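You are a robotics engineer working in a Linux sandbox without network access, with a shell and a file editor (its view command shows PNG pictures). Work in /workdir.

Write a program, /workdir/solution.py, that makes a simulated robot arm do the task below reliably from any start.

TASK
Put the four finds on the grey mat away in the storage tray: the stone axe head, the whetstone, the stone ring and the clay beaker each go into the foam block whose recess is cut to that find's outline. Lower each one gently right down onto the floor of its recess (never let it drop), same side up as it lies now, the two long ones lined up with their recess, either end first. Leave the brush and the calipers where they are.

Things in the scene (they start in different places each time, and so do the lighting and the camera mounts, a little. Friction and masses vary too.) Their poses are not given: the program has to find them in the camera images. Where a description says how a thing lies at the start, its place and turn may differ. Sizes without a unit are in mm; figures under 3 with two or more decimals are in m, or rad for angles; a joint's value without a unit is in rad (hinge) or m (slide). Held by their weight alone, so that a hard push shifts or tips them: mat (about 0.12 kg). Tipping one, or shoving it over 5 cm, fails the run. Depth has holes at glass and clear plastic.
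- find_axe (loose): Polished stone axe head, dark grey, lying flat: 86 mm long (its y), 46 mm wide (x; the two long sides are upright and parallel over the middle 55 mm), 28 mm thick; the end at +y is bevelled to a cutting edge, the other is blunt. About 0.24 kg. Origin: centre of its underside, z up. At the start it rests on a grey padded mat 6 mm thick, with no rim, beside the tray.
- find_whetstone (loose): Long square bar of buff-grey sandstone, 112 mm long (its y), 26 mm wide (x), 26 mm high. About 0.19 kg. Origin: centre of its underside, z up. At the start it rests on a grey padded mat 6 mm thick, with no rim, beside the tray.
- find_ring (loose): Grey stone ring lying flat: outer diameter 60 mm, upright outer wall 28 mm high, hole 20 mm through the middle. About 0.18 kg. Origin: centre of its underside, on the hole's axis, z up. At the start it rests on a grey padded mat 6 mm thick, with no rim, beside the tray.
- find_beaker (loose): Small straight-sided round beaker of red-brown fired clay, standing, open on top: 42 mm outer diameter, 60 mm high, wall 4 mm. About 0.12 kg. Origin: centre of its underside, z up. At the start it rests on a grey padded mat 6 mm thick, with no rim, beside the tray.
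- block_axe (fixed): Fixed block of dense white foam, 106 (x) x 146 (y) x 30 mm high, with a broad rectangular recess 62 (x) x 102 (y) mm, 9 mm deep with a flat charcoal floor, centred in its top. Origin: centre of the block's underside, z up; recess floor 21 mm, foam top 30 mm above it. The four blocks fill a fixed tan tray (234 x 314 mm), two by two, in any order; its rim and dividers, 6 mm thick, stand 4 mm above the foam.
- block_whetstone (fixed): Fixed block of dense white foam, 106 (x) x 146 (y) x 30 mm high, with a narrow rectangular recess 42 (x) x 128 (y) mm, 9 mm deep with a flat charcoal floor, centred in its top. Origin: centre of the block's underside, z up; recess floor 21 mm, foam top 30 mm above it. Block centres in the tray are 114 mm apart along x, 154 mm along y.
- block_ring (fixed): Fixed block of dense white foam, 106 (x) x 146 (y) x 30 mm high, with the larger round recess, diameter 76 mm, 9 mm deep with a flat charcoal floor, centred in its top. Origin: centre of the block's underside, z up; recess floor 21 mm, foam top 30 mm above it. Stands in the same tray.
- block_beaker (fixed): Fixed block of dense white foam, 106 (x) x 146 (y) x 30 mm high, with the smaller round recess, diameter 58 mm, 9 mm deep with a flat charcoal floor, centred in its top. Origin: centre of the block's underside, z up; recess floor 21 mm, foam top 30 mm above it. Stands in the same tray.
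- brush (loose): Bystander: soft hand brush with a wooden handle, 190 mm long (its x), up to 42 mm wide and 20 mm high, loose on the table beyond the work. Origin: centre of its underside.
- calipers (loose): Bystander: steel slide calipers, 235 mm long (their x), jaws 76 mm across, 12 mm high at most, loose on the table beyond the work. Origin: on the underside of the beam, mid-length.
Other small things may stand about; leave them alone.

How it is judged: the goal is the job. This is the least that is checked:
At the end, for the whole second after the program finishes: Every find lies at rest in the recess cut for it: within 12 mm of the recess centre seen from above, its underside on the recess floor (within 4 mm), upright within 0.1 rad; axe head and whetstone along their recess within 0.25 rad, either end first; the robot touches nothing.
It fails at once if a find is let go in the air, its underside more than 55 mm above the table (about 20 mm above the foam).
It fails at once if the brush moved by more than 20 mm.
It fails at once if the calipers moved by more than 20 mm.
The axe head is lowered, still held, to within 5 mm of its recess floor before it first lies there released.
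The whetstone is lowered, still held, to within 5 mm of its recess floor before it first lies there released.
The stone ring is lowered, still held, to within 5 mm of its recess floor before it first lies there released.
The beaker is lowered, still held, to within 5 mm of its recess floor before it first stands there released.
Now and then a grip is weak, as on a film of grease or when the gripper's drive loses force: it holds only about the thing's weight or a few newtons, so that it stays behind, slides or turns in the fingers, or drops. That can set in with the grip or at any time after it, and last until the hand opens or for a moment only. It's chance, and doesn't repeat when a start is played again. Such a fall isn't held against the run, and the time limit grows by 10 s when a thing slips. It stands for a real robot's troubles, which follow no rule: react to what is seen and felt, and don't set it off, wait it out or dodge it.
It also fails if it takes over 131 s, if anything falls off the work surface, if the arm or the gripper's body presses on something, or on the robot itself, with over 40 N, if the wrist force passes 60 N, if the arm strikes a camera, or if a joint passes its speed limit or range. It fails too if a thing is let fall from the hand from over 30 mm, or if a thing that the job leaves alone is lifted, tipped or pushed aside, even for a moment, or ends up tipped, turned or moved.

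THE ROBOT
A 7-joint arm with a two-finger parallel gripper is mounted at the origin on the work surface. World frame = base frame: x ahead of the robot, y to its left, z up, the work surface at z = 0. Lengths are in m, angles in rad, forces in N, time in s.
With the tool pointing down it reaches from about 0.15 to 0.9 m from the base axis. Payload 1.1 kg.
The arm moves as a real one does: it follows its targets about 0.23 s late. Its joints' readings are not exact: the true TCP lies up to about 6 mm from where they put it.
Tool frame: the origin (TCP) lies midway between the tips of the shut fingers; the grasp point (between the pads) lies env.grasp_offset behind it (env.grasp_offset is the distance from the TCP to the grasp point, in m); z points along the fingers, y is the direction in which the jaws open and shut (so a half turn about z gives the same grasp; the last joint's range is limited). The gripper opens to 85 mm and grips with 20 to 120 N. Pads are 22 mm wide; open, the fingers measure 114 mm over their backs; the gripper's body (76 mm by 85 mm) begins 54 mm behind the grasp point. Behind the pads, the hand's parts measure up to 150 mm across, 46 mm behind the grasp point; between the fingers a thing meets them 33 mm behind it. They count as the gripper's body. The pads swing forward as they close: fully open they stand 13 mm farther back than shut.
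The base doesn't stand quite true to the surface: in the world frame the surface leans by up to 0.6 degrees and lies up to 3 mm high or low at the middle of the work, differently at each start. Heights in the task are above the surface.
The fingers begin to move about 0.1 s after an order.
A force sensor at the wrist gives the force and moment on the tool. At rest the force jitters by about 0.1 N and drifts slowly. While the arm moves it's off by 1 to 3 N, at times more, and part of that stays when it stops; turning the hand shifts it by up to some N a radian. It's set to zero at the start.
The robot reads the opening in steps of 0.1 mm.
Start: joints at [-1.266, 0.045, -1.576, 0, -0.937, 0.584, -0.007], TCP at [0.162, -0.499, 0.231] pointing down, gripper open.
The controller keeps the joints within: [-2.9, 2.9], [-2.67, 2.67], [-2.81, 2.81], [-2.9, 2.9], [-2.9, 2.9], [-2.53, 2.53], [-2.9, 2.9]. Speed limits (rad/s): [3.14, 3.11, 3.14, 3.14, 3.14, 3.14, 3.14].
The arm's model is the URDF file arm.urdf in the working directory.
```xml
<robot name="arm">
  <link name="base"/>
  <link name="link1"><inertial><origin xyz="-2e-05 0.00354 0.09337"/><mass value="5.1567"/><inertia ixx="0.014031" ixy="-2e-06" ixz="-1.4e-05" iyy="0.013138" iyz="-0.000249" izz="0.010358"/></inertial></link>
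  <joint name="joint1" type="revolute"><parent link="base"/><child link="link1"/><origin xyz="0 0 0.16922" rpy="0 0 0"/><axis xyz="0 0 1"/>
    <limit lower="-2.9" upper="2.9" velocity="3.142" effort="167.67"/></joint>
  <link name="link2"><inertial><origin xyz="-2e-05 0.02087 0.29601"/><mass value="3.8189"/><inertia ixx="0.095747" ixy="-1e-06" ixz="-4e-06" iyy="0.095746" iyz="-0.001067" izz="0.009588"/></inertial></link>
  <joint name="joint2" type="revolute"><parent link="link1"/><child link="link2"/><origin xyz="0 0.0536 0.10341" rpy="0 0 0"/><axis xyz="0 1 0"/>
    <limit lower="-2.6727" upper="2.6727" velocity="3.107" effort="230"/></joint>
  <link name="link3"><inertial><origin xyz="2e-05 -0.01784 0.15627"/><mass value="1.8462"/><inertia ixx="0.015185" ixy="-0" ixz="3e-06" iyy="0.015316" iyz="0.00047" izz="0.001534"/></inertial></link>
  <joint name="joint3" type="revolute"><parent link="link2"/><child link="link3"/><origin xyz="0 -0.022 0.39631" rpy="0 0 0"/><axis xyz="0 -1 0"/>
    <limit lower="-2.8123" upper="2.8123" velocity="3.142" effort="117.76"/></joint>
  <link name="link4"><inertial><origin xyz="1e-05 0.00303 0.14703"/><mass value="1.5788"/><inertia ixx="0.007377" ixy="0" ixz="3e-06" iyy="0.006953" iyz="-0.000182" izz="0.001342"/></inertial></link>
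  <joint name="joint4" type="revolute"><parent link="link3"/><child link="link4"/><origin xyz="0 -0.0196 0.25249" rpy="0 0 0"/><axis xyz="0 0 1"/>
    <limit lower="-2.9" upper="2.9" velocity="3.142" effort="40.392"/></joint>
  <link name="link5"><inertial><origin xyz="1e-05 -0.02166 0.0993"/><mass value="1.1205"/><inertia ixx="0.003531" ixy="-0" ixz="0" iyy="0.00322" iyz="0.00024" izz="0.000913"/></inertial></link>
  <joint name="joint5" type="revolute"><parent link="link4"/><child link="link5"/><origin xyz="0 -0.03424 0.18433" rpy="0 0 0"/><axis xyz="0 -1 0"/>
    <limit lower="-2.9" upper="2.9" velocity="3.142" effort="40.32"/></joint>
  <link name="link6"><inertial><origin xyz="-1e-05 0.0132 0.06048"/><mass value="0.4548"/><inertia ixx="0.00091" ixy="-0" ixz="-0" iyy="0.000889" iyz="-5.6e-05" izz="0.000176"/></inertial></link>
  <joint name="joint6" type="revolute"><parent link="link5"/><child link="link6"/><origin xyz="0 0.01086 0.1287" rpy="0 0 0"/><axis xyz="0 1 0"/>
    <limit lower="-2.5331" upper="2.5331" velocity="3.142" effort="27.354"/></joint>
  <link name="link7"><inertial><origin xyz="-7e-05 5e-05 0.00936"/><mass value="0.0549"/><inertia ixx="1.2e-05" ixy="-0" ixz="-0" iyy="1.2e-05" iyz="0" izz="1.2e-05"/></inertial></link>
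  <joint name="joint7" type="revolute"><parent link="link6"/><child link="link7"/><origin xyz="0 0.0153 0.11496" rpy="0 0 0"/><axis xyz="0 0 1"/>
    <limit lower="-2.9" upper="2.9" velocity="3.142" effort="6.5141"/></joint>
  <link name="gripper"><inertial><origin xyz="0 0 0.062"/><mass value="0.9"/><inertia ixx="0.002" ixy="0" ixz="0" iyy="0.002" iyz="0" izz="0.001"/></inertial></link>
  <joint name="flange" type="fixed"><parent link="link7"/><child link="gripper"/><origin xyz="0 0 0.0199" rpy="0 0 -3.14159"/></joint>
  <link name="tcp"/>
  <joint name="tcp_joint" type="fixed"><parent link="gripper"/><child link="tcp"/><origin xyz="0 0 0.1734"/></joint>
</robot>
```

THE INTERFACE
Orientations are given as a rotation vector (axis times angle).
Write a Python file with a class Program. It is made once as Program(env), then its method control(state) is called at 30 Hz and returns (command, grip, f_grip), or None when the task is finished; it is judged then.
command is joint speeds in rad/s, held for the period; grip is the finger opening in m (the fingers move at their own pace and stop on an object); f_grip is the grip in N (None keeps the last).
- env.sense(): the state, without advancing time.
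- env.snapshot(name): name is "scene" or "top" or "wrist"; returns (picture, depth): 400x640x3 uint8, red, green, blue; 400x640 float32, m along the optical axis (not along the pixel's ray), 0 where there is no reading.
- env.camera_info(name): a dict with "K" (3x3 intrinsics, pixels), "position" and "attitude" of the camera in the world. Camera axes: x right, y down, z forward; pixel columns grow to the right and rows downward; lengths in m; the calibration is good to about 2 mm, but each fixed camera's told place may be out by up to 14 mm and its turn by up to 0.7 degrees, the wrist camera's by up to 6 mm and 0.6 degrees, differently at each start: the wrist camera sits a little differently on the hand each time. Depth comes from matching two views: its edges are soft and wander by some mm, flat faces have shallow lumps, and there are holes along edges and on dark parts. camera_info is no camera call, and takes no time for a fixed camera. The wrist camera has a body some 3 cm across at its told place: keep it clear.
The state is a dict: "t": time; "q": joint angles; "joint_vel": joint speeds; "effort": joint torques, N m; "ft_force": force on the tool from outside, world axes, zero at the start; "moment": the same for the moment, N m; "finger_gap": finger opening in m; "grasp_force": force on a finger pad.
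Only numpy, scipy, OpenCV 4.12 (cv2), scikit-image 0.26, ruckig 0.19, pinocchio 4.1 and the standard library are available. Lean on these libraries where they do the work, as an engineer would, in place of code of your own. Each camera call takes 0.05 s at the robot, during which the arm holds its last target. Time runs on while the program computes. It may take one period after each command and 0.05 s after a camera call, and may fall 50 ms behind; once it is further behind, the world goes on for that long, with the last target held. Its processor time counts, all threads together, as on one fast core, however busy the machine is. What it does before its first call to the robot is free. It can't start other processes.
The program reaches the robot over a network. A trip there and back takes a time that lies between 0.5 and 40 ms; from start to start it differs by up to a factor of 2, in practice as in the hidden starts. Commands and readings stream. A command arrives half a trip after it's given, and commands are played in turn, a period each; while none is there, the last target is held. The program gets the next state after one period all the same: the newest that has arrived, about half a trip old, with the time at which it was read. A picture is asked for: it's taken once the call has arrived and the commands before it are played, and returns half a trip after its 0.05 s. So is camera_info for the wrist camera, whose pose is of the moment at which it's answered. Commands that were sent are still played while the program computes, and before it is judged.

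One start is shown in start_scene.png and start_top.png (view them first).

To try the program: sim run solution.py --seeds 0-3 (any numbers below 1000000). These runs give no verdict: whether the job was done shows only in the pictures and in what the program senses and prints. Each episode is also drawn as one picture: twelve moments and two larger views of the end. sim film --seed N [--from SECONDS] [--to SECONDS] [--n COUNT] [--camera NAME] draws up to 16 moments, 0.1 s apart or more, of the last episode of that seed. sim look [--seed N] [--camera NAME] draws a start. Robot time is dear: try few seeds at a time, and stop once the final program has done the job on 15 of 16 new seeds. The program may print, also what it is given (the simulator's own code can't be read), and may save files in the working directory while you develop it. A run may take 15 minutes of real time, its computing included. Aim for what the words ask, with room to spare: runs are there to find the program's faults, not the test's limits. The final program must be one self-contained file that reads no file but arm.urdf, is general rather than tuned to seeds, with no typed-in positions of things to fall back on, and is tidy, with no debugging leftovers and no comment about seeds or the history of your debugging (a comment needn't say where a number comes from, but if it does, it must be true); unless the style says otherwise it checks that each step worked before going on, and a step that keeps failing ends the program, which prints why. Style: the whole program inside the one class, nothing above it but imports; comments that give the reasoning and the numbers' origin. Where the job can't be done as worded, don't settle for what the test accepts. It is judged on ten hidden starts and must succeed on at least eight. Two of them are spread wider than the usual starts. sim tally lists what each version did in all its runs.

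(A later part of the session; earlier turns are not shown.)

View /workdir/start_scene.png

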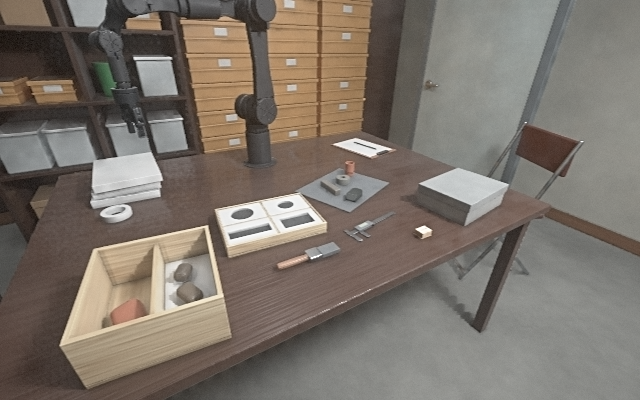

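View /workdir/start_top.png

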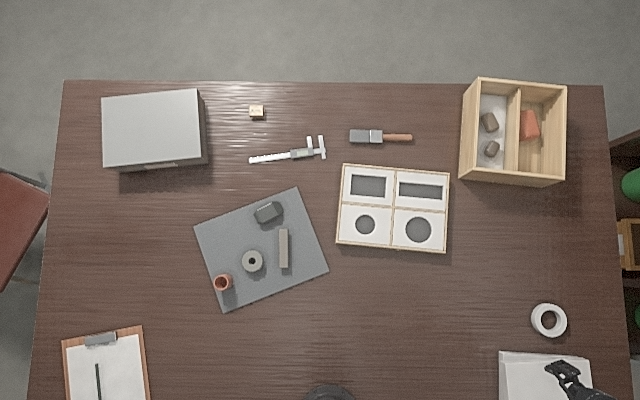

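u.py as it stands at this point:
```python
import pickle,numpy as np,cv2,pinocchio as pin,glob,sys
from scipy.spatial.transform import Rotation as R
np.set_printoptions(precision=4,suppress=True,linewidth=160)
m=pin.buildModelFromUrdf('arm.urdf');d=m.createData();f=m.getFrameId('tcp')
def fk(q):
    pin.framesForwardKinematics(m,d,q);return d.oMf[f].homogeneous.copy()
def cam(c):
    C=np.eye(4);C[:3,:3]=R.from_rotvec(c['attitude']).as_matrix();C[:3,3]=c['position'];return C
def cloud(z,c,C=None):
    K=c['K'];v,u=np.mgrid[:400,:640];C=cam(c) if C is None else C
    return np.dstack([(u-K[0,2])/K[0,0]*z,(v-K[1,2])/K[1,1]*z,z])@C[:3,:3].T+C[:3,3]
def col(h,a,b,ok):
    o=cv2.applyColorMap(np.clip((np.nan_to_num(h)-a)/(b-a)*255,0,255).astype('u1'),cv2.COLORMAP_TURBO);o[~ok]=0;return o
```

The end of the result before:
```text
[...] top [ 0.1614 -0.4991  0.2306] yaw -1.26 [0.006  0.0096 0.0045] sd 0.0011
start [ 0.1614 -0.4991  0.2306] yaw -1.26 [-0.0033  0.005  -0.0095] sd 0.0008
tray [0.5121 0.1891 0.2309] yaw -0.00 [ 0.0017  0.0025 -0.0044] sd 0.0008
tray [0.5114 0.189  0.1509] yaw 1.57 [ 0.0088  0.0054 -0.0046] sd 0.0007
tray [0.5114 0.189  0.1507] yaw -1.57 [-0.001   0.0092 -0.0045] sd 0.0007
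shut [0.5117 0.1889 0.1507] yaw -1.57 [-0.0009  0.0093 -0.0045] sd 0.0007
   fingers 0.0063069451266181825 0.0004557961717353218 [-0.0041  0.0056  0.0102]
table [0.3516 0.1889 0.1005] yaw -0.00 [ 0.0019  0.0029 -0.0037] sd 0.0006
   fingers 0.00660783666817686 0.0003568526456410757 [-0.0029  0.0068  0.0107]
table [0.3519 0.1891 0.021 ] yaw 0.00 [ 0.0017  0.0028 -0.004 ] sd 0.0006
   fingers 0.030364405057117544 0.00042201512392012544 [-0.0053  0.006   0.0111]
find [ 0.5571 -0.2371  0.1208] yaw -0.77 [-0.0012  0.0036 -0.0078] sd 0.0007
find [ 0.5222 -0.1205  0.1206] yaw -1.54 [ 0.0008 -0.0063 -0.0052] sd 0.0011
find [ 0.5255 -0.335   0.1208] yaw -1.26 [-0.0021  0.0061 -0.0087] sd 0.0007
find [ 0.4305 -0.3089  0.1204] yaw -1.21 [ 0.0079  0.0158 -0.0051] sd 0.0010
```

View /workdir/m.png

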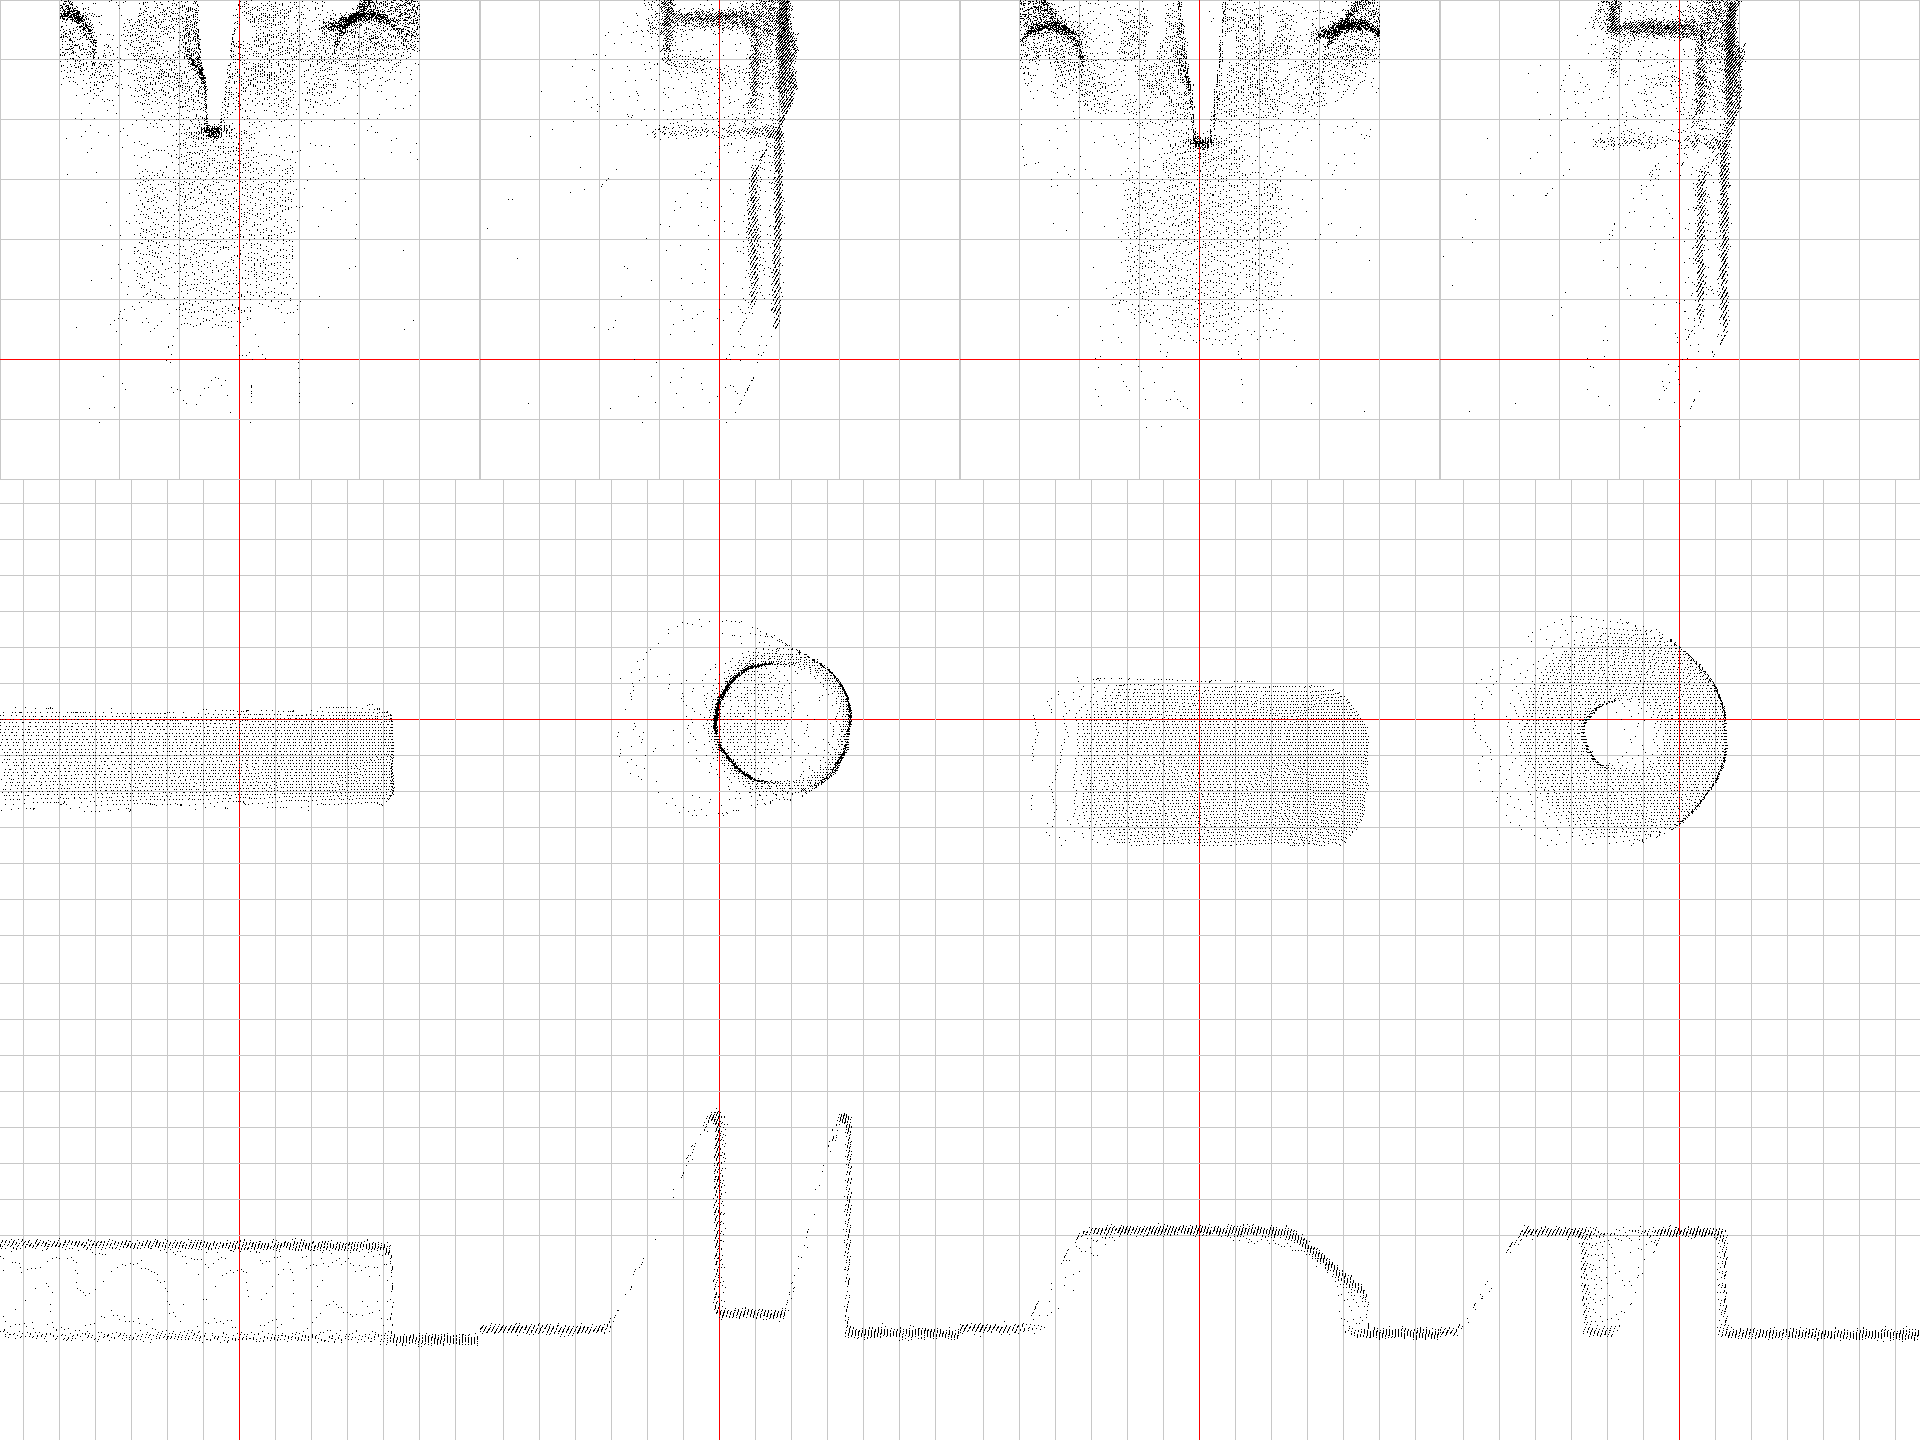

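```bash
cd /workdir; cat > solution.py <<'E'
import itertools
from collections import namedtuple

import cv2
import numpy as np
import pinocchio as pin
import ruckig
from scipy import ndimage
from scipy.spatial.transform import Rotation


class Program:
    """Puts the four finds into their foam recesses.

    The top camera says roughly where things are; the wrist camera, calibrated on
    the fingers, measures them from close by. Only depth is used, since glare can
    turn a charcoal floor as white as the foam. Each find is looked at, gripped,
    measured again in the hand, lowered until the floor is felt, released and
    inspected. One that slips or sits badly is picked up again from where it lies.

    Poses have z up. The hand's is at the TCP with x towards the wrist camera and
    y along the jaws; a find's or a recess's is at the centre of its underside or
    floor with x along its length. Steps that take time are generators that yield
    one joint-speed command per period. Units are m, rad, N and s.
    """

    # Sizes are the task's. `tips` is how far above the underside the fingertips
    # grip: the 9 mm recess plus 4 mm to clear the foam, or, on the beaker, as low
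    # as keeps its rim on the pads. `force` is over ten times the weight.
    Find = namedtuple("Find", "length width height tips force")
    FINDS = {
        "axe": Find(0.086, 0.046, 0.028, 0.013, 45.0),
        "whetstone": Find(0.112, 0.026, 0.026, 0.013, 45.0),
        "ring": Find(0.060, 0.060, 0.028, 0.013, 45.0),
        "beaker": Find(0.042, 0.042, 0.060, 0.024, 30.0),
    }
    # From the task as well; every recess is its find's outline plus 8 mm all round.
    RECESS_PLAY = 0.008
    RECESS_DEPTH = 0.009
    TRAY_SIZE = np.array([0.314, 0.234])
    BLOCK_PITCH = np.array([0.154, 0.114])
    FULL_OPEN = 0.085
    PAD_WIDTH = 0.022
    PERIOD = 1 / 30

    # Paces as (speed, acceleration). The arm runs on for 0.23 s after a contact;
    # touching the table at 8 mm/s gave under 20 N.
    FREE = (0.40, 1.0)
    CARRY = (0.22, 0.5)
    NEAR = (0.05, 0.3)
    TOUCH = (0.007, 0.2)

    # TCP heights above a thing for the wrist camera, which sits 0.14 m higher:
    # the whole tray fits the picture from the first, one find from the second.
    WIDE_VIEW = 0.22
    CLOSE_VIEW = 0.11

    # The height map covers the arm's reach in cells of about one top-camera pixel.
    CELL = 0.003
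    MAP_REACH = 1.05
    MAP_CELLS = round(2 * MAP_REACH / CELL)

    TRIES = 4
    TOOL_TO_HAND = pin.SE3(np.diag([1.0, -1.0, -1.0]), np.zeros(3))

    def __init__(self, env):
        self.env = env
        self.model = pin.buildModelFromUrdf("arm.urdf")
        self.data = self.model.createData()
        self.tcp = self.model.getFrameId("tcp")
        self.random = np.random.default_rng(0)
        self.state = env.sense()
        self.q = np.array(self.state["q"])  # the joint target, tracked as it is commanded
        self.wrist_split = self.q[4] + self.q[5]
        self.grip, self.grip_force = self.FULL_OPEN, 20.0
        self.camera_error = np.zeros(3)  # of the wrist camera, in the hand frame
        self.heights = np.zeros((self.MAP_CELLS, self.MAP_CELLS))
        self.tray = None  # pose of the middle of the foam's top
        self.recesses = {}  # name -> pose
        self.finds = {}  # name -> pose where last seen
        self.steps = self.job()

    def control(self, state):
        self.state = state
        try:
            speeds = next(self.steps)
        except StopIteration:
            return None
        except RuntimeError as reason:
            print(f"Stopped: {reason}")
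            return None
        self.q = self.q + speeds * self.PERIOD
        return speeds, self.grip, self.grip_force

    # ------------------------------------------------------------------ the job

    def job(self):
        yield from self.calibrate_camera()
        yield from self.survey()
        # Far recesses first, so that little is carried over finds already put away.
        mat = np.mean([pose.translation for pose in self.finds.values()], axis=0)
        todo = sorted(self.FINDS, key=lambda n: -np.linalg.norm(self.recesses[n].translation - mat))
        while todo:
            # A find that is hemmed in waits until its neighbours have gone.
            name = max(todo, key=lambda n: min(self.plan_grasp(n)[0], 0.006))
            yield from self.put_away(name)
            todo.remove(name)
        print("All four finds are in their recesses.")

    def put_away(self, name):
        for _ in range(self.TRIES):
            yield from self.locate(name)
            trouble = ((yield from self.pick(name)) or (yield from self.place(name))
                       or (yield from self.inspect(name)))
            if not trouble:
                return
            print(f"The {name} {trouble}.")
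        raise RuntimeError(f"the {name} is not in its recess after {self.TRIES} tries")

    def calibrate_camera(self):
        """Measures the wrist camera's offset on the shut pads, whose true place is known."""
        yield from self.set_fingers(0.0)
        x, y, z = self.into(self.hand(), self.cloud("wrist")).T
        # The windows are the pads' extent, allowing for the 6 mm the mount may be out.
        pad_top = 2 * self.env.grasp_offset
        fingers = (abs(x) < 0.02) & (abs(y) < 0.025) & (z > 0.010) & (z < pad_top - 0.010)
        if fingers.sum() < 100:
            raise RuntimeError("the wrist camera does not see the fingers")
        dy = np.percentile(y[fingers], [2, 98]).mean()
        dx = np.median(x[fingers & (abs(y - dy) < 0.004)]) - self.PAD_WIDTH / 2
        ledge = (abs(x - dx) < 0.008) & (abs(y - dy) < 0.002) & (abs(z - pad_top) < 0.008)
        if ledge.sum() < 10:
            raise RuntimeError("the wrist camera does not see the top of the pads")
        self.camera_error = np.array([dx, dy, np.median(z[ledge]) - pad_top])
        self.grip = self.FULL_OPEN

    def survey(self):
        """Maps the table from the top camera, then the tray and the mat from the wrist."""
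        scene = self.without_arm(self.cloud("top"))
        scene[:, 2] = self.above_table(scene, tolerance=0.003)
        self.map_heights(scene)
        tray, rough = self.spot_tray(), self.spot_finds(scene)

        # The picture is widest along the jaws, so they go along the tray.
        yield from self.hover(tray.translation, self.WIDE_VIEW, self.yaw_of(tray) + np.pi / 2)
        points = yield from self.measure_tray(tray)

        # Both cameras saw the tray, which tells how far the top one is out.
        shift = np.append((self.tray.translation - tray.translation)[:2], 0.0)
        self.heights[:] = 0.0
        self.map_heights(scene + shift)
        self.map_heights(points)
        self.finds = {name: self.pose(spot + shift) for name, spot in rough.items()}
        spots = np.array(list(rough.values())) + shift
        yield from self.hover((spots.min(axis=0) + spots.max(axis=0)) / 2, self.WIDE_VIEW)
        self.recognise((yield from self.look()))

    def locate(self, name):
        """Measures a find from straight above, searching first if it is not where it was.

        Returns the points of the view in which it was measured.
        """
        last = self.finds[name].translation.copy()
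        outward = np.arctan2(last[1], last[0])
        searches = [(last, outward + turn) for turn in (0.0, 1.5, -1.5)]
        for search in [None] + searches:
            if search:
                yield from self.hover(search[0], self.WIDE_VIEW, search[1])
                if name not in self.recognise((yield from self.look())):
                    continue
            spot = self.finds[name].translation.copy()
            yield from self.hover(spot, self.CLOSE_VIEW, self.yaw_of(self.plan_grasp(name)[1]))
            points = yield from self.look()
            if name in self.recognise(points):
                return points
        raise RuntimeError(f"the {name} is nowhere to be seen the right way up")

    def pick(self, name):
        """Grips a find. Like place and inspect, returns what went wrong, or None."""
        find = self.FINDS[name]
        room, grasp, opening = self.plan_grasp(name)
        if room <= 0.0:
            raise RuntimeError(f"there is no room for the fingers beside the {name}")
        above = grasp * self.pose([0, 0, find.height - find.tips + 0.012])
        self.grip, self.grip_force = opening, find.force
        yield from self.move(self.at_height(above, self.target().translation[2]), self.FREE)
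        yield from self.move(above, self.CARRY)
        yield from self.settle()
        # 8 N is well over the 3 N by which the sensor is off in motion.
        if (yield from self.move(grasp, self.NEAR, until=self.pushed_up(8.0))):
            yield from self.move(above, self.FREE)
            return "could not be reached: the fingers met something"
        yield from self.settle()
        yield from self.set_fingers(0.0)
        if not self.holding(name):
            yield from self.release(name)
            return "was not gripped across its width"
        under = self.cells_under(name)
        self.heights[under] = np.minimum(self.heights[under], self.finds[name].translation[2])
        return None

    def place(self, name):
        """Carries the gripped find to its recess and releases it on the floor."""
        find, source = self.FINDS[name], self.finds[name]
        grasp = self.target()

        def lost():
            return not self.holding(name)

        # A short lift shows whether the grip holds while a fall would still be harmless.
        yield from self.move(self.raised(grasp, 0.018), self.NEAR, until=lost)
        held = yield from self.measure_held(name)
        if held is None or held.translation[2] < (grasp.inverse() * source).translation[2] - 0.004:
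            if not lost():
                yield from self.move(grasp, self.TOUCH, until=self.pushed_up(2.5))
            yield from self.release(name)
            return "slipped as it was lifted"

        # Round finds go in with the jaws along the block, where the rim is farthest.
        recess = self.recesses[name]
        yaw = self.yaw_of(recess) + (np.pi / 2 if find.length == find.width else 0.0)
        seat = self.pose(recess.translation, self.choose_yaw(recess.translation, yaw))
        entry = self.RECESS_DEPTH + 0.006
        if not (yield from self.travel(self.raised(seat, entry) * self.pose(-held.translation),
                                       load=find, until=lost)):
            # Should it land on the recess's edge, half the play to one side frees it.
            for nudge in ([0, 0, 0], [1, 0, 0], [-1, 0, 0], [0, 1, 0], [0, -1, 0]):
                held = yield from self.measure_held(name)
                if held is None:
                    break
                goal = seat * self.pose(np.multiply(nudge, self.RECESS_PLAY / 2)) * held.inverse()
                yield from self.move(self.raised(goal, entry), self.NEAR)
                yield from self.touch_down(self.raised(goal, -0.005))
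                held = yield from self.measure_held(name)
                if held is None:
                    break
                if (self.hand() * held).translation[2] - seat.translation[2] < 0.004:
                    self.finds[name] = self.hand() * held
                    yield from self.release(name)
                    return None
                yield from self.move(self.raised(goal, entry), self.NEAR)

        # Whatever is still in the fingers is set down before they open.
        trouble = "fell from the fingers" if lost() else "would not go down into its recess"
        if not lost():
            yield from self.touch_down(self.at_height(self.target(), seat.translation[2]))
        self.finds[name] = self.pose([*self.hand().translation[:2], seat.translation[2]],
                                     self.yaw_of(self.hand()))
        yield from self.release(name)
        return trouble

    def inspect(self, name):
        """Checks that a released find lies level, down in its recess and along it."""
        points = yield from self.locate(name)
        recess, find = self.recesses[name], self.FINDS[name]
        lying = recess.inverse() * self.finds[name]
        # Depth is taken from the foam in the same picture, so the arm's errors drop out.
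        around = self.into(recess, points) - [0, 0, self.RECESS_DEPTH]
        foam = around[np.all(abs(around) < [*self.BLOCK_PITCH / 2, 0.005], axis=1), 2]
        # Each limit is a little inside the task's (12 mm, 4 mm, 0.1 rad, 0.25 rad).
        if (np.linalg.norm(lying.translation[:2]) < 0.010
                and abs(lying.translation[2] - np.median(foam)) < 0.0035
                and lying.rotation[2, 2] > np.cos(0.08)
                and (find.length == find.width or abs(lying.rotation[1, 0]) < 0.2)):
            return None
        return "does not sit properly in its recess"

    def release(self, name):
        """Opens just enough to stay clear of the tray's rim, and rises off the find."""
        find = self.FINDS[name]
        gap = max(find.width, self.state["finger_gap"])
        yield from self.set_fingers(min(gap + 0.014, self.FULL_OPEN))
        yield from self.move(self.raised(self.target(), find.height), self.CARRY)

    def holding(self, name):
        return abs(self.state["finger_gap"] - self.FINDS[name].width) < 0.005

    # ----------------------------------------------------------------- planning

    def hand_boxes(self, opening):
        """The hand as boxes: centre x, y, half size x, y, and underside above the TCP.

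        From the task's figures; the linkage starts at the top of the pads, and the
        camera's place is the one camera_info tells.
        """
        tips, side = self.pad_retreat(opening), opening / 2
        return [(0.0, side + 0.007, 0.012, 0.008, tips),
                (0.0, -side - 0.007, 0.012, 0.008, tips),
                (0.0, 0.0, 0.020, side + 0.026, tips + 2 * self.env.grasp_offset),
                (0.0, 0.0, 0.020, 0.075, 0.058),
                (0.0, 0.0, 0.043, 0.043, 0.068),
                (0.070, 0.0, 0.032, 0.025, 0.120)]

    @staticmethod
    def pad_retreat(opening):
        """How far the fingertips stand behind the TCP: their swing, 13 mm at full opening,
        taken as a parabola."""
        return 0.013 * (opening / Program.FULL_OPEN) ** 2

    def room_for(self, hand, opening, obstacles):
        """Least sideways distance from the hand to an obstacle that reaches up to it."""
        local, room = self.into(hand, obstacles), np.inf
        for x, y, half_x, half_y, underside in self.hand_boxes(opening):
            outside = abs(local[local[:, 2] > underside, :2] - [x, y]) - [half_x, half_y]
            room = outside.max(axis=1).min(initial=room)
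        return room

    def plan_grasp(self, name):
        """Returns (room, hand pose, opening) of the best grasp across a find's width."""
        find, pose = self.FINDS[name], self.finds[name]
        others = self.heights.copy()
        others[self.cells_under(name)] = 0.0
        obstacles = self.obstacles_near(pose.translation, others)
        is_round = find.length == find.width
        turns = np.linspace(0, 2 * np.pi, 24 if is_round else 2, endpoint=False)
        # 12 mm off the middle, the pads are still on the axe's parallel sides.
        shifts = [0.0] if is_round else [0.0, 0.012, -0.012]
        now, options = self.wrist_turn(self.target()), []
        for turn, shift, spare in itertools.product(turns, shifts, (0.020, 0.012)):
            hand = pose * self.pose([shift, 0, find.tips - self.pad_retreat(find.width)], turn)
            if abs(self.wrist_turn(hand)) > 2.3:
                continue
            room = self.room_for(hand, find.width + spare, obstacles)
            # Room counts up to 12 mm; then a wide opening, a central grip, a short turn.
            merit = (min(room, 0.012) + 0.4 * spare - 0.5 * abs(shift) - (room < 0.003)
                     - 0.001 * abs(self.wrist_turn(hand) - now))
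            options.append((merit, room, hand, find.width + spare))
        return max(options, key=lambda option: option[0])[1:]

    def choose_yaw(self, spot, yaw):
        """Picks yaw or its opposite: in the wrist's range, camera clear, and the nearer."""
        obstacles = self.obstacles_near(spot + [0, 0, 0.1], self.heights)

        def cost(candidate):
            hand = self.pose(spot, candidate)
            turn = self.wrist_turn(hand)
            return (abs(turn) > 2.4, self.room_for(hand, 0.0, obstacles) < 0.01,
                    abs(turn - self.wrist_turn(self.target())))

        return min(yaw, yaw + np.pi, key=cost)

    def safe_height(self, goal, load):
        """Lowest TCP height at which hand and load pass 12 mm clear on the way to goal."""
        margin = 0.012
        boxes = self.hand_boxes(load.width if load else self.FULL_OPEN)
        if load:
            hang = self.pad_retreat(load.width) - load.tips
            boxes.append((0.0, 0.0, load.length / 2, load.width / 2, hang))
        grid = np.linspace(-1, 1, 9)
        outline = np.array([(x + u * half_x, y + v * half_y, z)
                            for x, y, half_x, half_y, z in boxes for u in grid for v in grid])
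        path = np.linspace(self.coordinates(self.target()), self.coordinates(goal), 50)
        swept = np.vstack([self.into(self.pose(c[:3], c[3]).inverse(), outline) for c in path])
        below = self.widened_heights(margin)[self.cells(swept)]
        return (below - np.tile(outline[:, 2], len(path))).max() + margin

    # --------------------------------------------------------------- perception

    def cloud(self, camera):
        """World points of one depth picture, without those smeared across edges."""
        depth = self.env.snapshot(camera)[1]
        info = self.env.camera_info(camera)
        (fx, _, cx), (_, fy, cy), _ = info["K"]
        smooth = cv2.medianBlur(depth, 3)
        # A face that falls away by over six pixel widths per pixel is such a smear.
        slope = np.hypot(*np.gradient(smooth)) * fx
        v, u = np.nonzero((depth > 0) & (slope < 6 * smooth))
        rays = np.column_stack([(u - cx) / fx, (v - cy) / fy, np.ones(len(u))])
        self.eye = np.array(info["position"])
        if camera == "wrist":
            self.eye -= self.hand().rotation @ self.camera_error
        points = Rotation.from_rotvec(info["attitude"]).apply(rays * smooth[v, u, None]) + self.eye
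        return points[(points[:, 2] > -0.04) & (abs(points[:, :2]).max(axis=1) < self.MAP_REACH)]

    def look(self):
        """The wrist camera's points below the empty hand; they also update the map."""
        yield from self.settle()
        points = self.cloud("wrist")
        local = self.into(self.hand(), points)
        points = points[(local[:, 2] < -0.015) | (np.hypot(local[:, 0], local[:, 1]) > 0.1)]
        self.map_heights(points)
        return points

    def without_arm(self, points):
        """Drops the points on the robot; 0.12 m round its axes takes in the wrist camera."""
        tcp = self.hand().translation
        chain = [joint.translation for joint in self.data.oMi][2:] + [tcp]
        axes = np.vstack([np.linspace(a, b, 8) for a, b in zip(chain, chain[1:])])
        arm = points[:, 2] > tcp[2] - 0.03
        arm[arm] = np.linalg.norm(points[arm, None] - axes, axis=2).min(axis=1) < 0.12
        return points[~arm]

    def plane(self, points, tolerance=0.001):
        """(upward normal, point) of the best-supported plane within 0.6 rad of level."""
        sample = points[self.random.integers(len(points), size=1500)]
        a, b, c = sample.reshape(3, -1, 3)
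        normals = np.vstack([np.cross(b - a, c - a)[:-1], [0, 0, 1]])
        normals /= np.linalg.norm(normals, axis=1, keepdims=True) + 1e-12
        near = abs(sample @ normals.T - np.sum(a * normals, axis=1)) < tolerance
        support = near.sum(axis=0) * (abs(normals[:, 2]) > np.cos(0.6))
        inliers = sample[near[:, support.argmax()]]
        centre = inliers.mean(axis=0)
        normal = np.linalg.svd(inliers - centre, full_matrices=False)[2][-1]
        return normal * np.copysign(1, normal[2]), centre

    def above_table(self, points, tolerance=0.001):
        """Heights above the table: mat and foam are parallel to it, and it is the lowest."""
        low = points[:, 2] < 0.05
        level = points @ self.plane(points[low], tolerance)[0]
        return level - np.median(level[level < np.percentile(level[low], 3) + 3 * tolerance])

    def blobs(self, points, thinnest=1):
        """Splits points into groups that touch, seen from above.

        Parts narrower than `thinnest` cells are left out.
        """
        cells = self.cells(points)
        mask = np.zeros(self.heights.shape, np.uint8)
        mask[cells] = 1
        if thinnest > 1:
            disc = cv2.getStructuringElement(cv2.MORPH_ELLIPSE, (thinnest, thinnest))
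            mask = cv2.morphologyEx(mask, cv2.MORPH_OPEN, disc)
        labels = cv2.connectedComponents(cv2.dilate(mask, np.ones((2, 2))))[1][cells]
        return [points[labels == i] for i in np.flatnonzero(np.bincount(labels) > 25) if i]

    @staticmethod
    def rectangle(points):
        """(centre, [length, width], heading) of the smallest rectangle round points' x, y."""
        centre, size, angle = cv2.minAreaRect(np.float32(points[:, :2] * 1000))
        heading = np.radians(angle + (90 if size[0] < size[1] else 0))
        return np.array(centre) / 1000, np.sort(size)[::-1] / 1000, heading

    def spot_tray(self):
        """Rough pose of the tray: the broad plateau of its size, 20 to 50 mm high."""
        filled = self.widened_heights(self.CELL)
        plateaus = self.blobs(self.map_points(filled, (filled > 0.02) & (filled < 0.05)), 21)
        for centre, size, heading in map(self.rectangle, plateaus):
            # Soft edges and the widening add about 15 mm.
            if abs(size - 0.015 - self.TRAY_SIZE).max() < 0.025:
                return self.pose([*centre, 0.0], heading)
        raise RuntimeError("the top camera does not show the tray")

    def spot_finds(self, scene):
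        """Rough places of the finds: the four lumps close together that best match their sizes."""
        spots, sizes = [], []
        for blob in self.blobs(scene[scene[:, 2] > 0.018]):
            centre, size, _ = self.rectangle(blob)
            if size[0] < 0.14:
                spots.append([*centre, 0.006])  # on the 6 mm mat
                sizes.append([*size, np.percentile(blob[:, 2], 95) - 0.006])
        if len(spots) < len(self.FINDS):
            raise RuntimeError("the top camera does not show four finds")
        spots = np.array(spots)
        misfit = np.array([abs(np.subtract(sizes, find[:3])).sum(axis=1)
                           for find in self.FINDS.values()])

        def cost(choice):
            # The mat measures about 0.4 m from corner to corner in the pictures.
            spread = np.linalg.norm(spots[choice, None] - spots[choice], axis=2).max()
            return misfit[range(4), choice].sum() + max(spread - 0.36, 0.0)

        shortlists = np.argsort(misfit, axis=1)[:, :5]
        best = min((list(c) for c in itertools.product(*shortlists) if len(set(c)) == 4), key=cost)
        return dict(zip(self.FINDS, spots[best]))

    def measure_tray(self, rough):
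        """Finds the four recesses from the wrist camera; returns the view's points."""
        for _ in range(self.TRIES):
            points = yield from self.look()
            inside = points[np.all(abs(self.into(rough, points)[:, :2]) < self.TRAY_SIZE / 2 + 0.02, axis=1)]
            normal, foam = self.plane(inside)
            depth = (foam - inside) @ normal
            sunk = inside[abs(depth - self.RECESS_DEPTH) < self.RECESS_DEPTH / 2]
            # The near wall hides some floor and the far wall shows its lower half; moving
            # the points along their rays to a quarter of the depth evens that out.
            rays = sunk - self.eye
            reach = ((foam - self.eye) @ normal - self.RECESS_DEPTH / 4) / (rays @ normal)
            centres, headings = {}, {}
            for blob in self.blobs(self.eye + rays * reach[:, None], thinnest=7):
                centre, size, heading = self.rectangle(blob)
                for name, find in self.FINDS.items():
                    if abs(size - 2 * self.RECESS_PLAY - find[:2]).max() < 0.008:
                        centres[name], headings[name] = complex(*centre), heading
            if len(centres) == len(self.FINDS):
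                break
        else:
            raise RuntimeError("the wrist camera does not show all four recesses")
        # The centres form a known rectangle; fitting it (x + iy) averages their errors.
        middle = np.mean(list(centres.values()))
        seen = np.array(list(centres.values())) - middle
        aligned = seen * np.exp(-1j * headings["whetstone"])
        corners = np.sign([aligned.real, aligned.imag]).T * self.BLOCK_PITCH / 2
        yaw = np.angle(np.vdot(corners @ [1, 1j], seen))

        def on_foam(spot):
            xy = np.array([spot.real, spot.imag])
            return self.pose([*xy, foam[2] - (xy - foam[:2]) @ normal[:2] / normal[2]], yaw)

        self.tray = on_foam(middle)
        for name, corner in zip(centres, corners @ [1, 1j]):
            self.recesses[name] = self.raised(on_foam(middle + corner * np.exp(1j * yaw)),
                                              -self.RECESS_DEPTH)
        return points

    def recognise(self, points):
        """Updates the pose of each find that shows whole in a wrist view; returns their names."""
        # The cuts lie between the mat (6 mm) and the lowest find (26 mm), and in the
        # tray between its rim (4 mm above the foam) and the lowest seated find (17 mm).
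        local = self.into(self.tray, points)
        in_tray = np.all(abs(local[:, :2]) < self.TRAY_SIZE / 2 + 0.010, axis=1)
        proud = np.where(in_tray, local[:, 2] > 0.010, self.above_table(points) > 0.015)
        matches = {}
        for blob in self.blobs(points[proud]):
            if len(blob) > 150 and np.ptp(blob[:, :2], axis=0).max() < 0.2:
                for name in self.FINDS:
                    pose = self.fit_find(name, blob)
                    if pose is not None:
                        matches.setdefault(name, []).append(pose)
        for name, poses in matches.items():
            last = self.finds[name].translation
            self.finds[name] = min(poses, key=lambda p: np.linalg.norm(p.translation - last))
        return set(matches)

    def fit_find(self, name, blob):
        """Pose of a find from its top face, or None if the blob has no such face."""
        find = self.FINDS[name]
        # The beaker's top face is only its rim: the highest point in each direction.
        normal, origin = self.plane(self.rim(blob) if name == "beaker" else blob)
        face = pin.SE3(pin.Quaternion.FromTwoVectors(np.array([0, 0, 1.0]), normal).matrix(), origin)
        local = self.into(face, blob)
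        patches = self.blobs(local[abs(local[:, 2]) < 0.004])
        if not patches:
            return None
        top = max(patches, key=len)
        centre, size, heading = self.rectangle(top)
        if name == "axe":
            # The bevel is the end that falls away. In the depth pictures its last 17 mm
            # lie below the 4 mm slice, and are added back.
            along = np.array([np.cos(heading), np.sin(heading)])
            ends = (top[:, :2] - centre) @ along
            lower = local[(local[:, 2] < -0.0015) & (local[:, 2] > -0.008), :2] - centre
            lower = lower[abs(lower @ [-along[1], along[0]]) < 0.012] @ along
            centre = centre + along * np.copysign(0.017 / 2, np.sign(lower).sum())
            size = size + [0.017, 0.0]
        if abs(size - find[:2]).max() > 0.007:
            return None
        # Ring and beaker are open in the middle, by a radius of 10 mm or more.
        if find.length == find.width and np.linalg.norm(top[:, :2] - centre, axis=1).min() < 0.004:
            return None
        pose = face * self.pose([*centre, 0.0], heading)
        # A tilt of under 2.5 mm across the width is within the depth's noise.
        if np.hypot(*normal[:2]) * find.length < 0.0025:
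            pose = self.pose(pose.translation, self.yaw_of(pose))
        pose = pose * self.pose([0, 0, -find.height])
        return pose if pose.translation[2] > -0.015 else None

    @staticmethod
    def rim(blob):
        """The highest point in each 10 degree sector round a blob's top."""
        offsets = blob[:, :2] - Program.rectangle(blob[blob[:, 2] > blob[:, 2].max() - 0.018])[0]
        sectors = (np.degrees(np.arctan2(*offsets.T)) // 10).astype(int)
        return np.array([max(blob[sectors == s].tolist(), key=lambda p: p[2]) for s in np.unique(sectors)])

    def measure_held(self, name):
        """Pose of the held find in the hand frame, or None if it is not there.

        The pads fix it sideways, so it can only slide or pivot in the plane between
        them: its profile in that plane tells all.
        """
        yield from self.settle()
        if not self.holding(name):
            return None
        find, points = self.FINDS[name], self.cloud("wrist")
        points = points[points[:, 2] > self.widened_heights(0.006)[self.cells(points)] + 0.004]
        x, y, z = self.into(self.hand(), points).T
        strip = (abs(y) < 0.005) & (abs(x) < find.length / 2 + 0.025) & (z > -0.04) & (z < 0.046)
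        profile = (x + 1j * z)[strip]
        if len(profile) < 100:
            return None

        def squareness(pitch):
            # Turned level, the top face and the walls each pile up in few 1 mm bins.
            turned = profile * np.exp(1j * pitch)
            return sum(np.square(ndimage.gaussian_filter1d(
                np.histogram(part, 800, (-0.1, 0.1))[0].astype(float), 3)).sum()
                for part in (turned.real, turned.imag))

        pitch = max(np.linspace(-0.5, 0.5, 101), key=squareness)
        level = profile * np.exp(1j * pitch)
        front, top = np.percentile(level.real, 99), np.percentile(level.imag, 97)
        return self.pose(np.zeros(3), 0.0, pitch) * self.pose([front - find.length / 2, 0, top - find.height])

    # --------------------------------------------------------------- height map

    def cells(self, points):
        index = ((points[:, :2] + self.MAP_REACH) / self.CELL).astype(int)
        return tuple(np.clip(index, 0, self.MAP_CELLS - 1).T)

    def map_points(self, heights, mask):
        return np.column_stack([(np.argwhere(mask) + 0.5) * self.CELL - self.MAP_REACH, heights[mask]])

    def map_heights(self, points):
        """Overwrites the cells that the points cover; hidden cells keep what was seen before."""
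        fresh = np.full(self.heights.shape, -np.inf)
        np.maximum.at(fresh, self.cells(points), points[:, 2])
        np.copyto(self.heights, fresh, where=np.isfinite(fresh))

    def widened_heights(self, margin):
        size = 2 * round(margin / self.CELL) + 1
        return cv2.dilate(self.heights, np.ones((size, size)))

    def cells_under(self, name):
        """The cells of a find's outline, widened by 9 mm for its soft edges."""
        find = self.FINDS[name]
        half_x, half_y = find.length / 2 + 0.009, find.width / 2 + 0.009
        x, y = np.mgrid[-half_x:half_x:self.CELL / 2, -half_y:half_y:self.CELL / 2].reshape(2, -1)
        outline = np.column_stack([x, y, np.full(len(x), find.height / 2)])
        if find.length == find.width:
            outline = outline[np.hypot(x, y) < half_x]
        return self.cells(self.into(self.finds[name].inverse(), outline))

    def obstacles_near(self, spot, heights):
        """Map points within the hand's extent of spot that stand over 5 mm higher."""
        points = self.map_points(heights, heights > spot[2] + 0.005)
        return points[np.linalg.norm(points[:, :2] - spot[:2], axis=1) < 0.13]

    # ------------------------------------------------------------------- motion

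    def hover(self, spot, height, yaw=None):
        """Takes the open hand above spot, 15 mm short so the fingers hide less of it."""
        yaw = self.choose_yaw(spot, np.arctan2(spot[1], spot[0]) if yaw is None else yaw)
        view = self.pose(spot, yaw) * self.pose([-0.015, 0, height])
        self.grip = self.FULL_OPEN
        clear = self.safe_height(view, None)
        if self.target().translation[2] < clear:
            yield from self.move(self.at_height(self.target(), clear), self.FREE)
        yield from self.move(self.at_height(view, max(view.translation[2], clear)), self.FREE)

    def travel(self, goal, load, until):
        """Carries a load up, across as low as is safe, and down. True if cut short."""
        height = max(self.safe_height(goal, load), self.target().translation[2], goal.translation[2])
        for waypoint in (self.at_height(self.target(), height), self.at_height(goal, height), goal):
            if (yield from self.move(waypoint, self.CARRY, until)):
                return True
        return False

    def touch_down(self, goal):
        """Creeps towards goal until something bears the load, then takes the pressure off."""
        yield from self.settle()
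        # At this pace the force reading wanders by about 0.5 N.
        if (yield from self.move(goal, self.TOUCH, until=self.pushed_up(2.5))):
            yield from self.move(self.at_height(self.target(), self.hand().translation[2]), self.FREE)

    def pushed_up(self, force):
        """A test for an upward force beyond the present reading, which cancels the drift."""
        rest = self.state["ft_force"][2]
        return lambda: self.state["ft_force"][2] - rest > force

    def move(self, goal, pace, until=None):
        """Moves the hand straight to goal; brakes and returns True once until() holds."""
        speed, acceleration = pace
        planner = ruckig.Ruckig(6, self.PERIOD)
        plan, step = ruckig.InputParameter(6), ruckig.OutputParameter(6)
        plan.current_position = self.coordinates(self.target()).round(6)
        plan.target_position = self.coordinates(goal).round(6)
        # Turning adds to the base's own swing at the last joint, whose limit is 3.14 rad/s.
        plan.max_velocity = [speed] * 3 + [1.3, 0.5, 0.5]
        plan.max_acceleration = [acceleration] * 3 + [3.0, 1.5, 1.5]
        plan.max_jerk = [10 * a for a in plan.max_acceleration]
        plan.synchronization = ruckig.Synchronization.Phase
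        stopped, result = False, ruckig.Result.Working
        while result == ruckig.Result.Working:
            if until and not stopped and until():
                stopped = True
                plan.control_interface = ruckig.ControlInterface.Velocity
            result = planner.update(plan, step)
            step.pass_to_input(plan)
            yield self.speeds_to(self.pose(step.new_position[:3], *step.new_position[3:]))
        return stopped

    def speeds_to(self, hand):
        """Joint speeds that bring the target to a nearby hand pose in one period."""
        q = self.q.copy()
        for _ in range(2):
            now = self.kinematics(q)
            jacobian = pin.computeFrameJacobian(self.model, self.data, q, self.tcp,
                                                pin.LOCAL_WORLD_ALIGNED)
            # Joints 5 and 6 are parallel; the spare freedom goes to bending them equally.
            error = np.r_[hand.translation - now.translation,
                          pin.log3(hand.rotation @ now.rotation.T), self.wrist_split - q[4] - q[5]]
            q += np.linalg.solve(np.vstack([jacobian, [0, 0, 0, 0, 1, 1, 0]]), error)
        speeds = (q - self.q) / self.PERIOD
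        if (np.any(abs(q) > self.model.upperPositionLimit - 0.05)
                or np.any(abs(speeds) > 0.95 * self.model.velocityLimit)):
            raise RuntimeError("the move would take a joint past its range or speed")
        return speeds

    def wait(self, seconds):
        for _ in range(round(seconds / self.PERIOD)):
            yield np.zeros(7)

    def settle(self):
        """Waits until the lagging arm has caught up with its target and stands still."""
        for _ in range(30):
            yield from self.wait(self.PERIOD)
            if (abs(self.state["joint_vel"]).max() < 0.006
                    and abs(self.state["q"] - self.q).max() < 0.004):
                return

    def set_fingers(self, opening):
        """Orders an opening and waits until the fingers have stopped."""
        self.grip = opening
        yield from self.wait(0.2)  # they start 0.1 s late
        for _ in range(15):
            gap = self.state["finger_gap"]
            yield from self.wait(0.1)
            if abs(self.state["finger_gap"] - gap) < 0.0003:
                return

    # ----------------------------------------------------------------- geometry

    def kinematics(self, q):
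        pin.framesForwardKinematics(self.model, self.data, q)
        return self.data.oMf[self.tcp] * self.TOOL_TO_HAND

    def hand(self):
        return self.kinematics(self.state["q"])

    def target(self):
        return self.kinematics(self.q)

    def wrist_turn(self, hand):
        """The hand's yaw from straight outward, which the last joint (±2.9) has to supply."""
        x, y, _ = hand.translation
        return np.angle(np.exp(1j * self.yaw_of(hand)) / complex(x, y))

    def coordinates(self, hand):
        """x, y, z, yaw, pitch, roll; yaw counted so that moves stay in the last joint's range."""
        x, y, z = hand.translation
        roll, pitch, _ = pin.rpy.matrixToRpy(hand.rotation)
        return np.array([x, y, z, np.arctan2(y, x) + self.wrist_turn(hand), pitch, roll])

    @staticmethod
    def pose(position, yaw=0.0, pitch=0.0, roll=0.0):
        return pin.SE3(pin.rpy.rpyToMatrix(roll, pitch, yaw), np.array(position, float))

    @staticmethod
    def yaw_of(pose):
        return np.arctan2(pose.rotation[1, 0], pose.rotation[0, 0])

    @staticmethod
    def raised(pose, rise):
        return pin.SE3(pose.rotation, pose.translation + [0, 0, rise])

    @staticmethod
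    def at_height(pose, z):
        return pin.SE3(pose.rotation, np.append(pose.translation[:2], z))

    @staticmethod
    def into(frame, points):
        return (points - frame.translation) @ frame.rotation
E
cat > off.py <<'E'
from u import *
from solution import Program
import time
class Env:
    grasp_offset=.0187
    def sense(s):return s.cur[4]
    def snapshot(s,n):return s.cur[1],s.cur[2]
    def camera_info(s,n):return s.cur[3]
def run(g):
    try:
        while 1:next(g)
    except StopIteration as e:return e.value
def show(P):return '%s rpy %s'%((P.translation*1000).round(1),pin.rpy.matrixToRpy(P.rotation).round(3))
if __name__=='__main__':
 for fn in sorted(glob.glob('d/p2*')):
  S,L=pickle.load(open(fn,'rb'));e=Env();e.cur=S[0];p=Program(e)
  def use(s):e.cur=s;p.state=s[4];p.q=s[4]['q']
  for s in S[5:7]:p.camera_error*=0;use(s);run(p.calibrate_camera());print(p.camera_error)
  use(S[0]);t=time.process_time();sc=p.without_arm(p.cloud('top'));sc[:,2]=p.above_table(sc,.003);p.map_heights(sc);tr=p.spot_tray();r=p.spot_finds(sc);print(show(tr),r,sc[:,2].max(),time.process_time()-t)
  p.finds={n:p.pose(x) for n,x in r.items()}
  use(S[2]);run(p.measure_tray(tr));print(show(p.tray),{n:show(x) for n,x in p.recesses.items()})
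  for s in S[8:]:
    use(s);t=time.process_time();n=p.recognise(run(p.look()));print('view',time.process_time()-t)
    for k in sorted(n):t=time.process_time();g=p.plan_grasp(k);print('  ',k,show(p.finds[k]),'room %.3f'%g[0],g[2],'%.2f'%(time.process_time()-t))
 for r in(.2,.25,.3,.5,.7,.8,.85):
  for z in(.01,.25):
    use(S[0]);mx=0
    try:
      for goal in(p.pose([.5,0,.2]),p.pose([r,0,z])):
        for v in p.move(goal,p.FREE):p.q=p.q+v/30;mx=max(mx,abs(v).max())
      print(r,z,p.q.round(2),mx)
    except RuntimeError as x:print(r,z,x)
E
python off.py
```

```text
[-0.0015  0.0043  0.0008]
[-0.0014  0.0044  0.0007]
[ 479.1 -293.8    0. ] rpy [ 0.    -0.     1.703] {'axe': array([0.4738, 0.1671, 0.006 ]), 'whetstone': array([0.6009, 0.1513, 0.006 ]), 'ring': array([0.4776, 0.2765, 0.006 ]), 'beaker': array([0.4964, 0.0482, 0.006 ])} 0.12150707054044715 0.2069683200000001
[ 488.6 -310.4   33.3] rpy [ 0.    -0.     1.699] {'axe': '[ 422.2 -241.3   25.1] rpy [ 0.    -0.     1.699]', 'whetstone': '[ 441.9 -394.    24.8] rpy [ 0.    -0.     1.699]', 'ring': '[ 535.2 -226.7   23.8] rpy [ 0.    -0.     1.699]', 'beaker': '[ 555.  -379.4   23.5] rpy [ 0.    -0.     1.699]'}
view 0.303284256
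view 0.43100486699999996
   axe [486.2 152.6   2.6] rpy [ 0.   -0.    0.24] room 0.026 0.066 0.01
   ring [488.2 261.9   2.2] rpy [ 0.    -0.     2.817] room 0.018 0.08 0.03
   whetstone [610.7 134.    1.4] rpy [ 0.    -0.     1.194] room 0.046 0.046 0.00
view 0.3303444640000004
   axe [487.1 149.8   3.7] rpy [ 0.    -0.     0.255] room 0.029 0.066 0.02
   beaker [506.9  31.    3.2] rpy [ 0.    -0.     1.823] room 0.062 0.062 0.02
   whetstone [610.8 131.8   2.6] rpy [ 0.   -0.    1.19] room 0.046 0.046 0.01
view 0.3541885969999998
   axe [486.  151.5   3.1] rpy [ 0.    -0.     0.261] room 0.028 0.066 0.02
   beaker [505.6  33.4   2.8] rpy [ 0.    -0.     0.529] room 0.045 0.062 0.03
   ring [489.  261.2   3.3] rpy [ 0.    -0.     2.615] room 0.019 0.08 0.02
   whetstone [609.4 133.4   1.6] rpy [ 0.    -0.     1.191] room 0.045 0.046 0.00
view 0.3353927109999999
   axe [483.9 152.9   3.3] rpy [ 0.    -0.     0.204] room 0.027 0.066 0.02
   ring [486.8 262.3   2.9] rpy [ 0.    -0.     1.576] room 0.072 0.08 0.03
[-0.0036 -0.0004 -0.001 ]
[-0.0036 -0.0004 -0.001 ]
[509.8 188.8   0. ] rpy [ 0.    -0.     1.454] {'axe': array([ 0.5252, -0.3365,  0.006 ]), 'whetstone': array([ 0.4297, -0.309 ,  0.006 ]), 'ring': array([ 0.5231, -0.1199,  0.006 ]), 'beaker': array([ 0.5558, -0.2334,  0.006 ])} 0.12120895125376412 0.15982286300000004
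[499.2 184.1  32.5] rpy [ 0.    -0.     1.437] {'ring': '[432.5 115.3  23.2] rpy [ 0.    -0.     1.437]', 'axe': '[453.  268.   23.6] rpy [ 0.    -0.     1.437]', 'beaker': '[545.5 100.2  23.4] rpy [ 0.    -0.     1.437]', 'whetstone': '[566.  252.8  23.8] rpy [ 0.    -0.     1.437]'}
view 0.49359717099999934
   axe [ 514.3 -336.    -1.3] rpy [ 0.    -0.     1.863] room 0.016 0.066 0.00
   beaker [ 545.7 -233.9   -0.8] rpy [ 0.    -0.     2.565] room 0.028 0.062 0.03
   ring [ 514.  -121.3   -0.5] rpy [ 0.    -0.     2.234] room 0.052 0.08 0.02
   whetstone [ 421.1 -309.8   -1.1] rpy [ 0.    -0.     1.934] room 0.021 0.046 0.01
view 0.4001229420000003
   beaker [ 543.1 -232.6   -0.1] rpy [ 0.    -0.     2.585] room 0.071 0.062 0.03
   ring [ 512.  -120.4    0.5] rpy [ 0.    -0.     0.127] room 0.074 0.08 0.02
view 0.4780933740000002
   axe [ 518.9 -353.8   -2. ] rpy [ 0.    -0.     1.844] room 0.016 0.066 0.00
   beaker [ 546.  -235.4   -1.2] rpy [ 0.    -0.     1.325] room 0.040 0.062 0.03
view 0.35349065700000004
   axe [ 513.8 -338.4   -1.3] rpy [ 0.    -0.     1.828] room 0.017 0.066 0.01
   beaker [ 544.9 -236.5   -0.6] rpy [ 0.    -0.     1.775] room 0.046 0.062 0.02
   whetstone [ 421.2 -312.1   -1.1] rpy [ 0.    -0.     1.928] room 0.019 0.046 0.01
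0.2 0.01 [-0.02 -0.77 -2.63 -0.   -0.82  0.47 -0.02] 1.2665389138674255
0.2 0.25 [-0.02 -0.88 -2.16  0.   -1.11  0.76 -0.02] 1.2257381375914211
0.25 0.01 [-0.02 -0.52 -2.52  0.   -0.75  0.4  -0.02] 1.3291356392792553
0.25 0.25 [-0.02 -0.72 -2.09 -0.   -1.06  0.71 -0.02] 1.1721128515998542
0.3 0.01 [-0.01 -0.33 -2.4   0.   -0.71  0.36 -0.01] 1.4109769398711247
0.3 0.25 [-0.01 -0.57 -2.02  0.   -1.02  0.67 -0.01] 1.1679129777018338
0.5 0.01 [-0.01  0.2  -1.9   0.   -0.7   0.34 -0.01] 1.1679129777018338
0.5 0.25 [-0.01 -0.02 -1.61  0.   -0.96  0.6  -0.01] 1.1679129777018338
0.7 0.01 [-0.01  0.64 -1.29 -0.   -0.78  0.43 -0.01] 1.292323394374722
0.7 0.25 [-0.01  0.49 -0.99  0.   -1.01  0.65 -0.01] 1.3751407831411733
0.8 0.01 [-0.    0.9  -0.88  0.   -0.86  0.51 -0.  ] 1.2481065734210772
0.8 0.25 [-0.    0.82 -0.49  0.   -1.09  0.74 -0.  ] 1.7400095972362106
0.85 0.01 [-0.    1.06 -0.6   0.   -0.92  0.56 -0.  ] 1.5095283011709537
0.85 0.25 the move would take a joint past its range or speed
```

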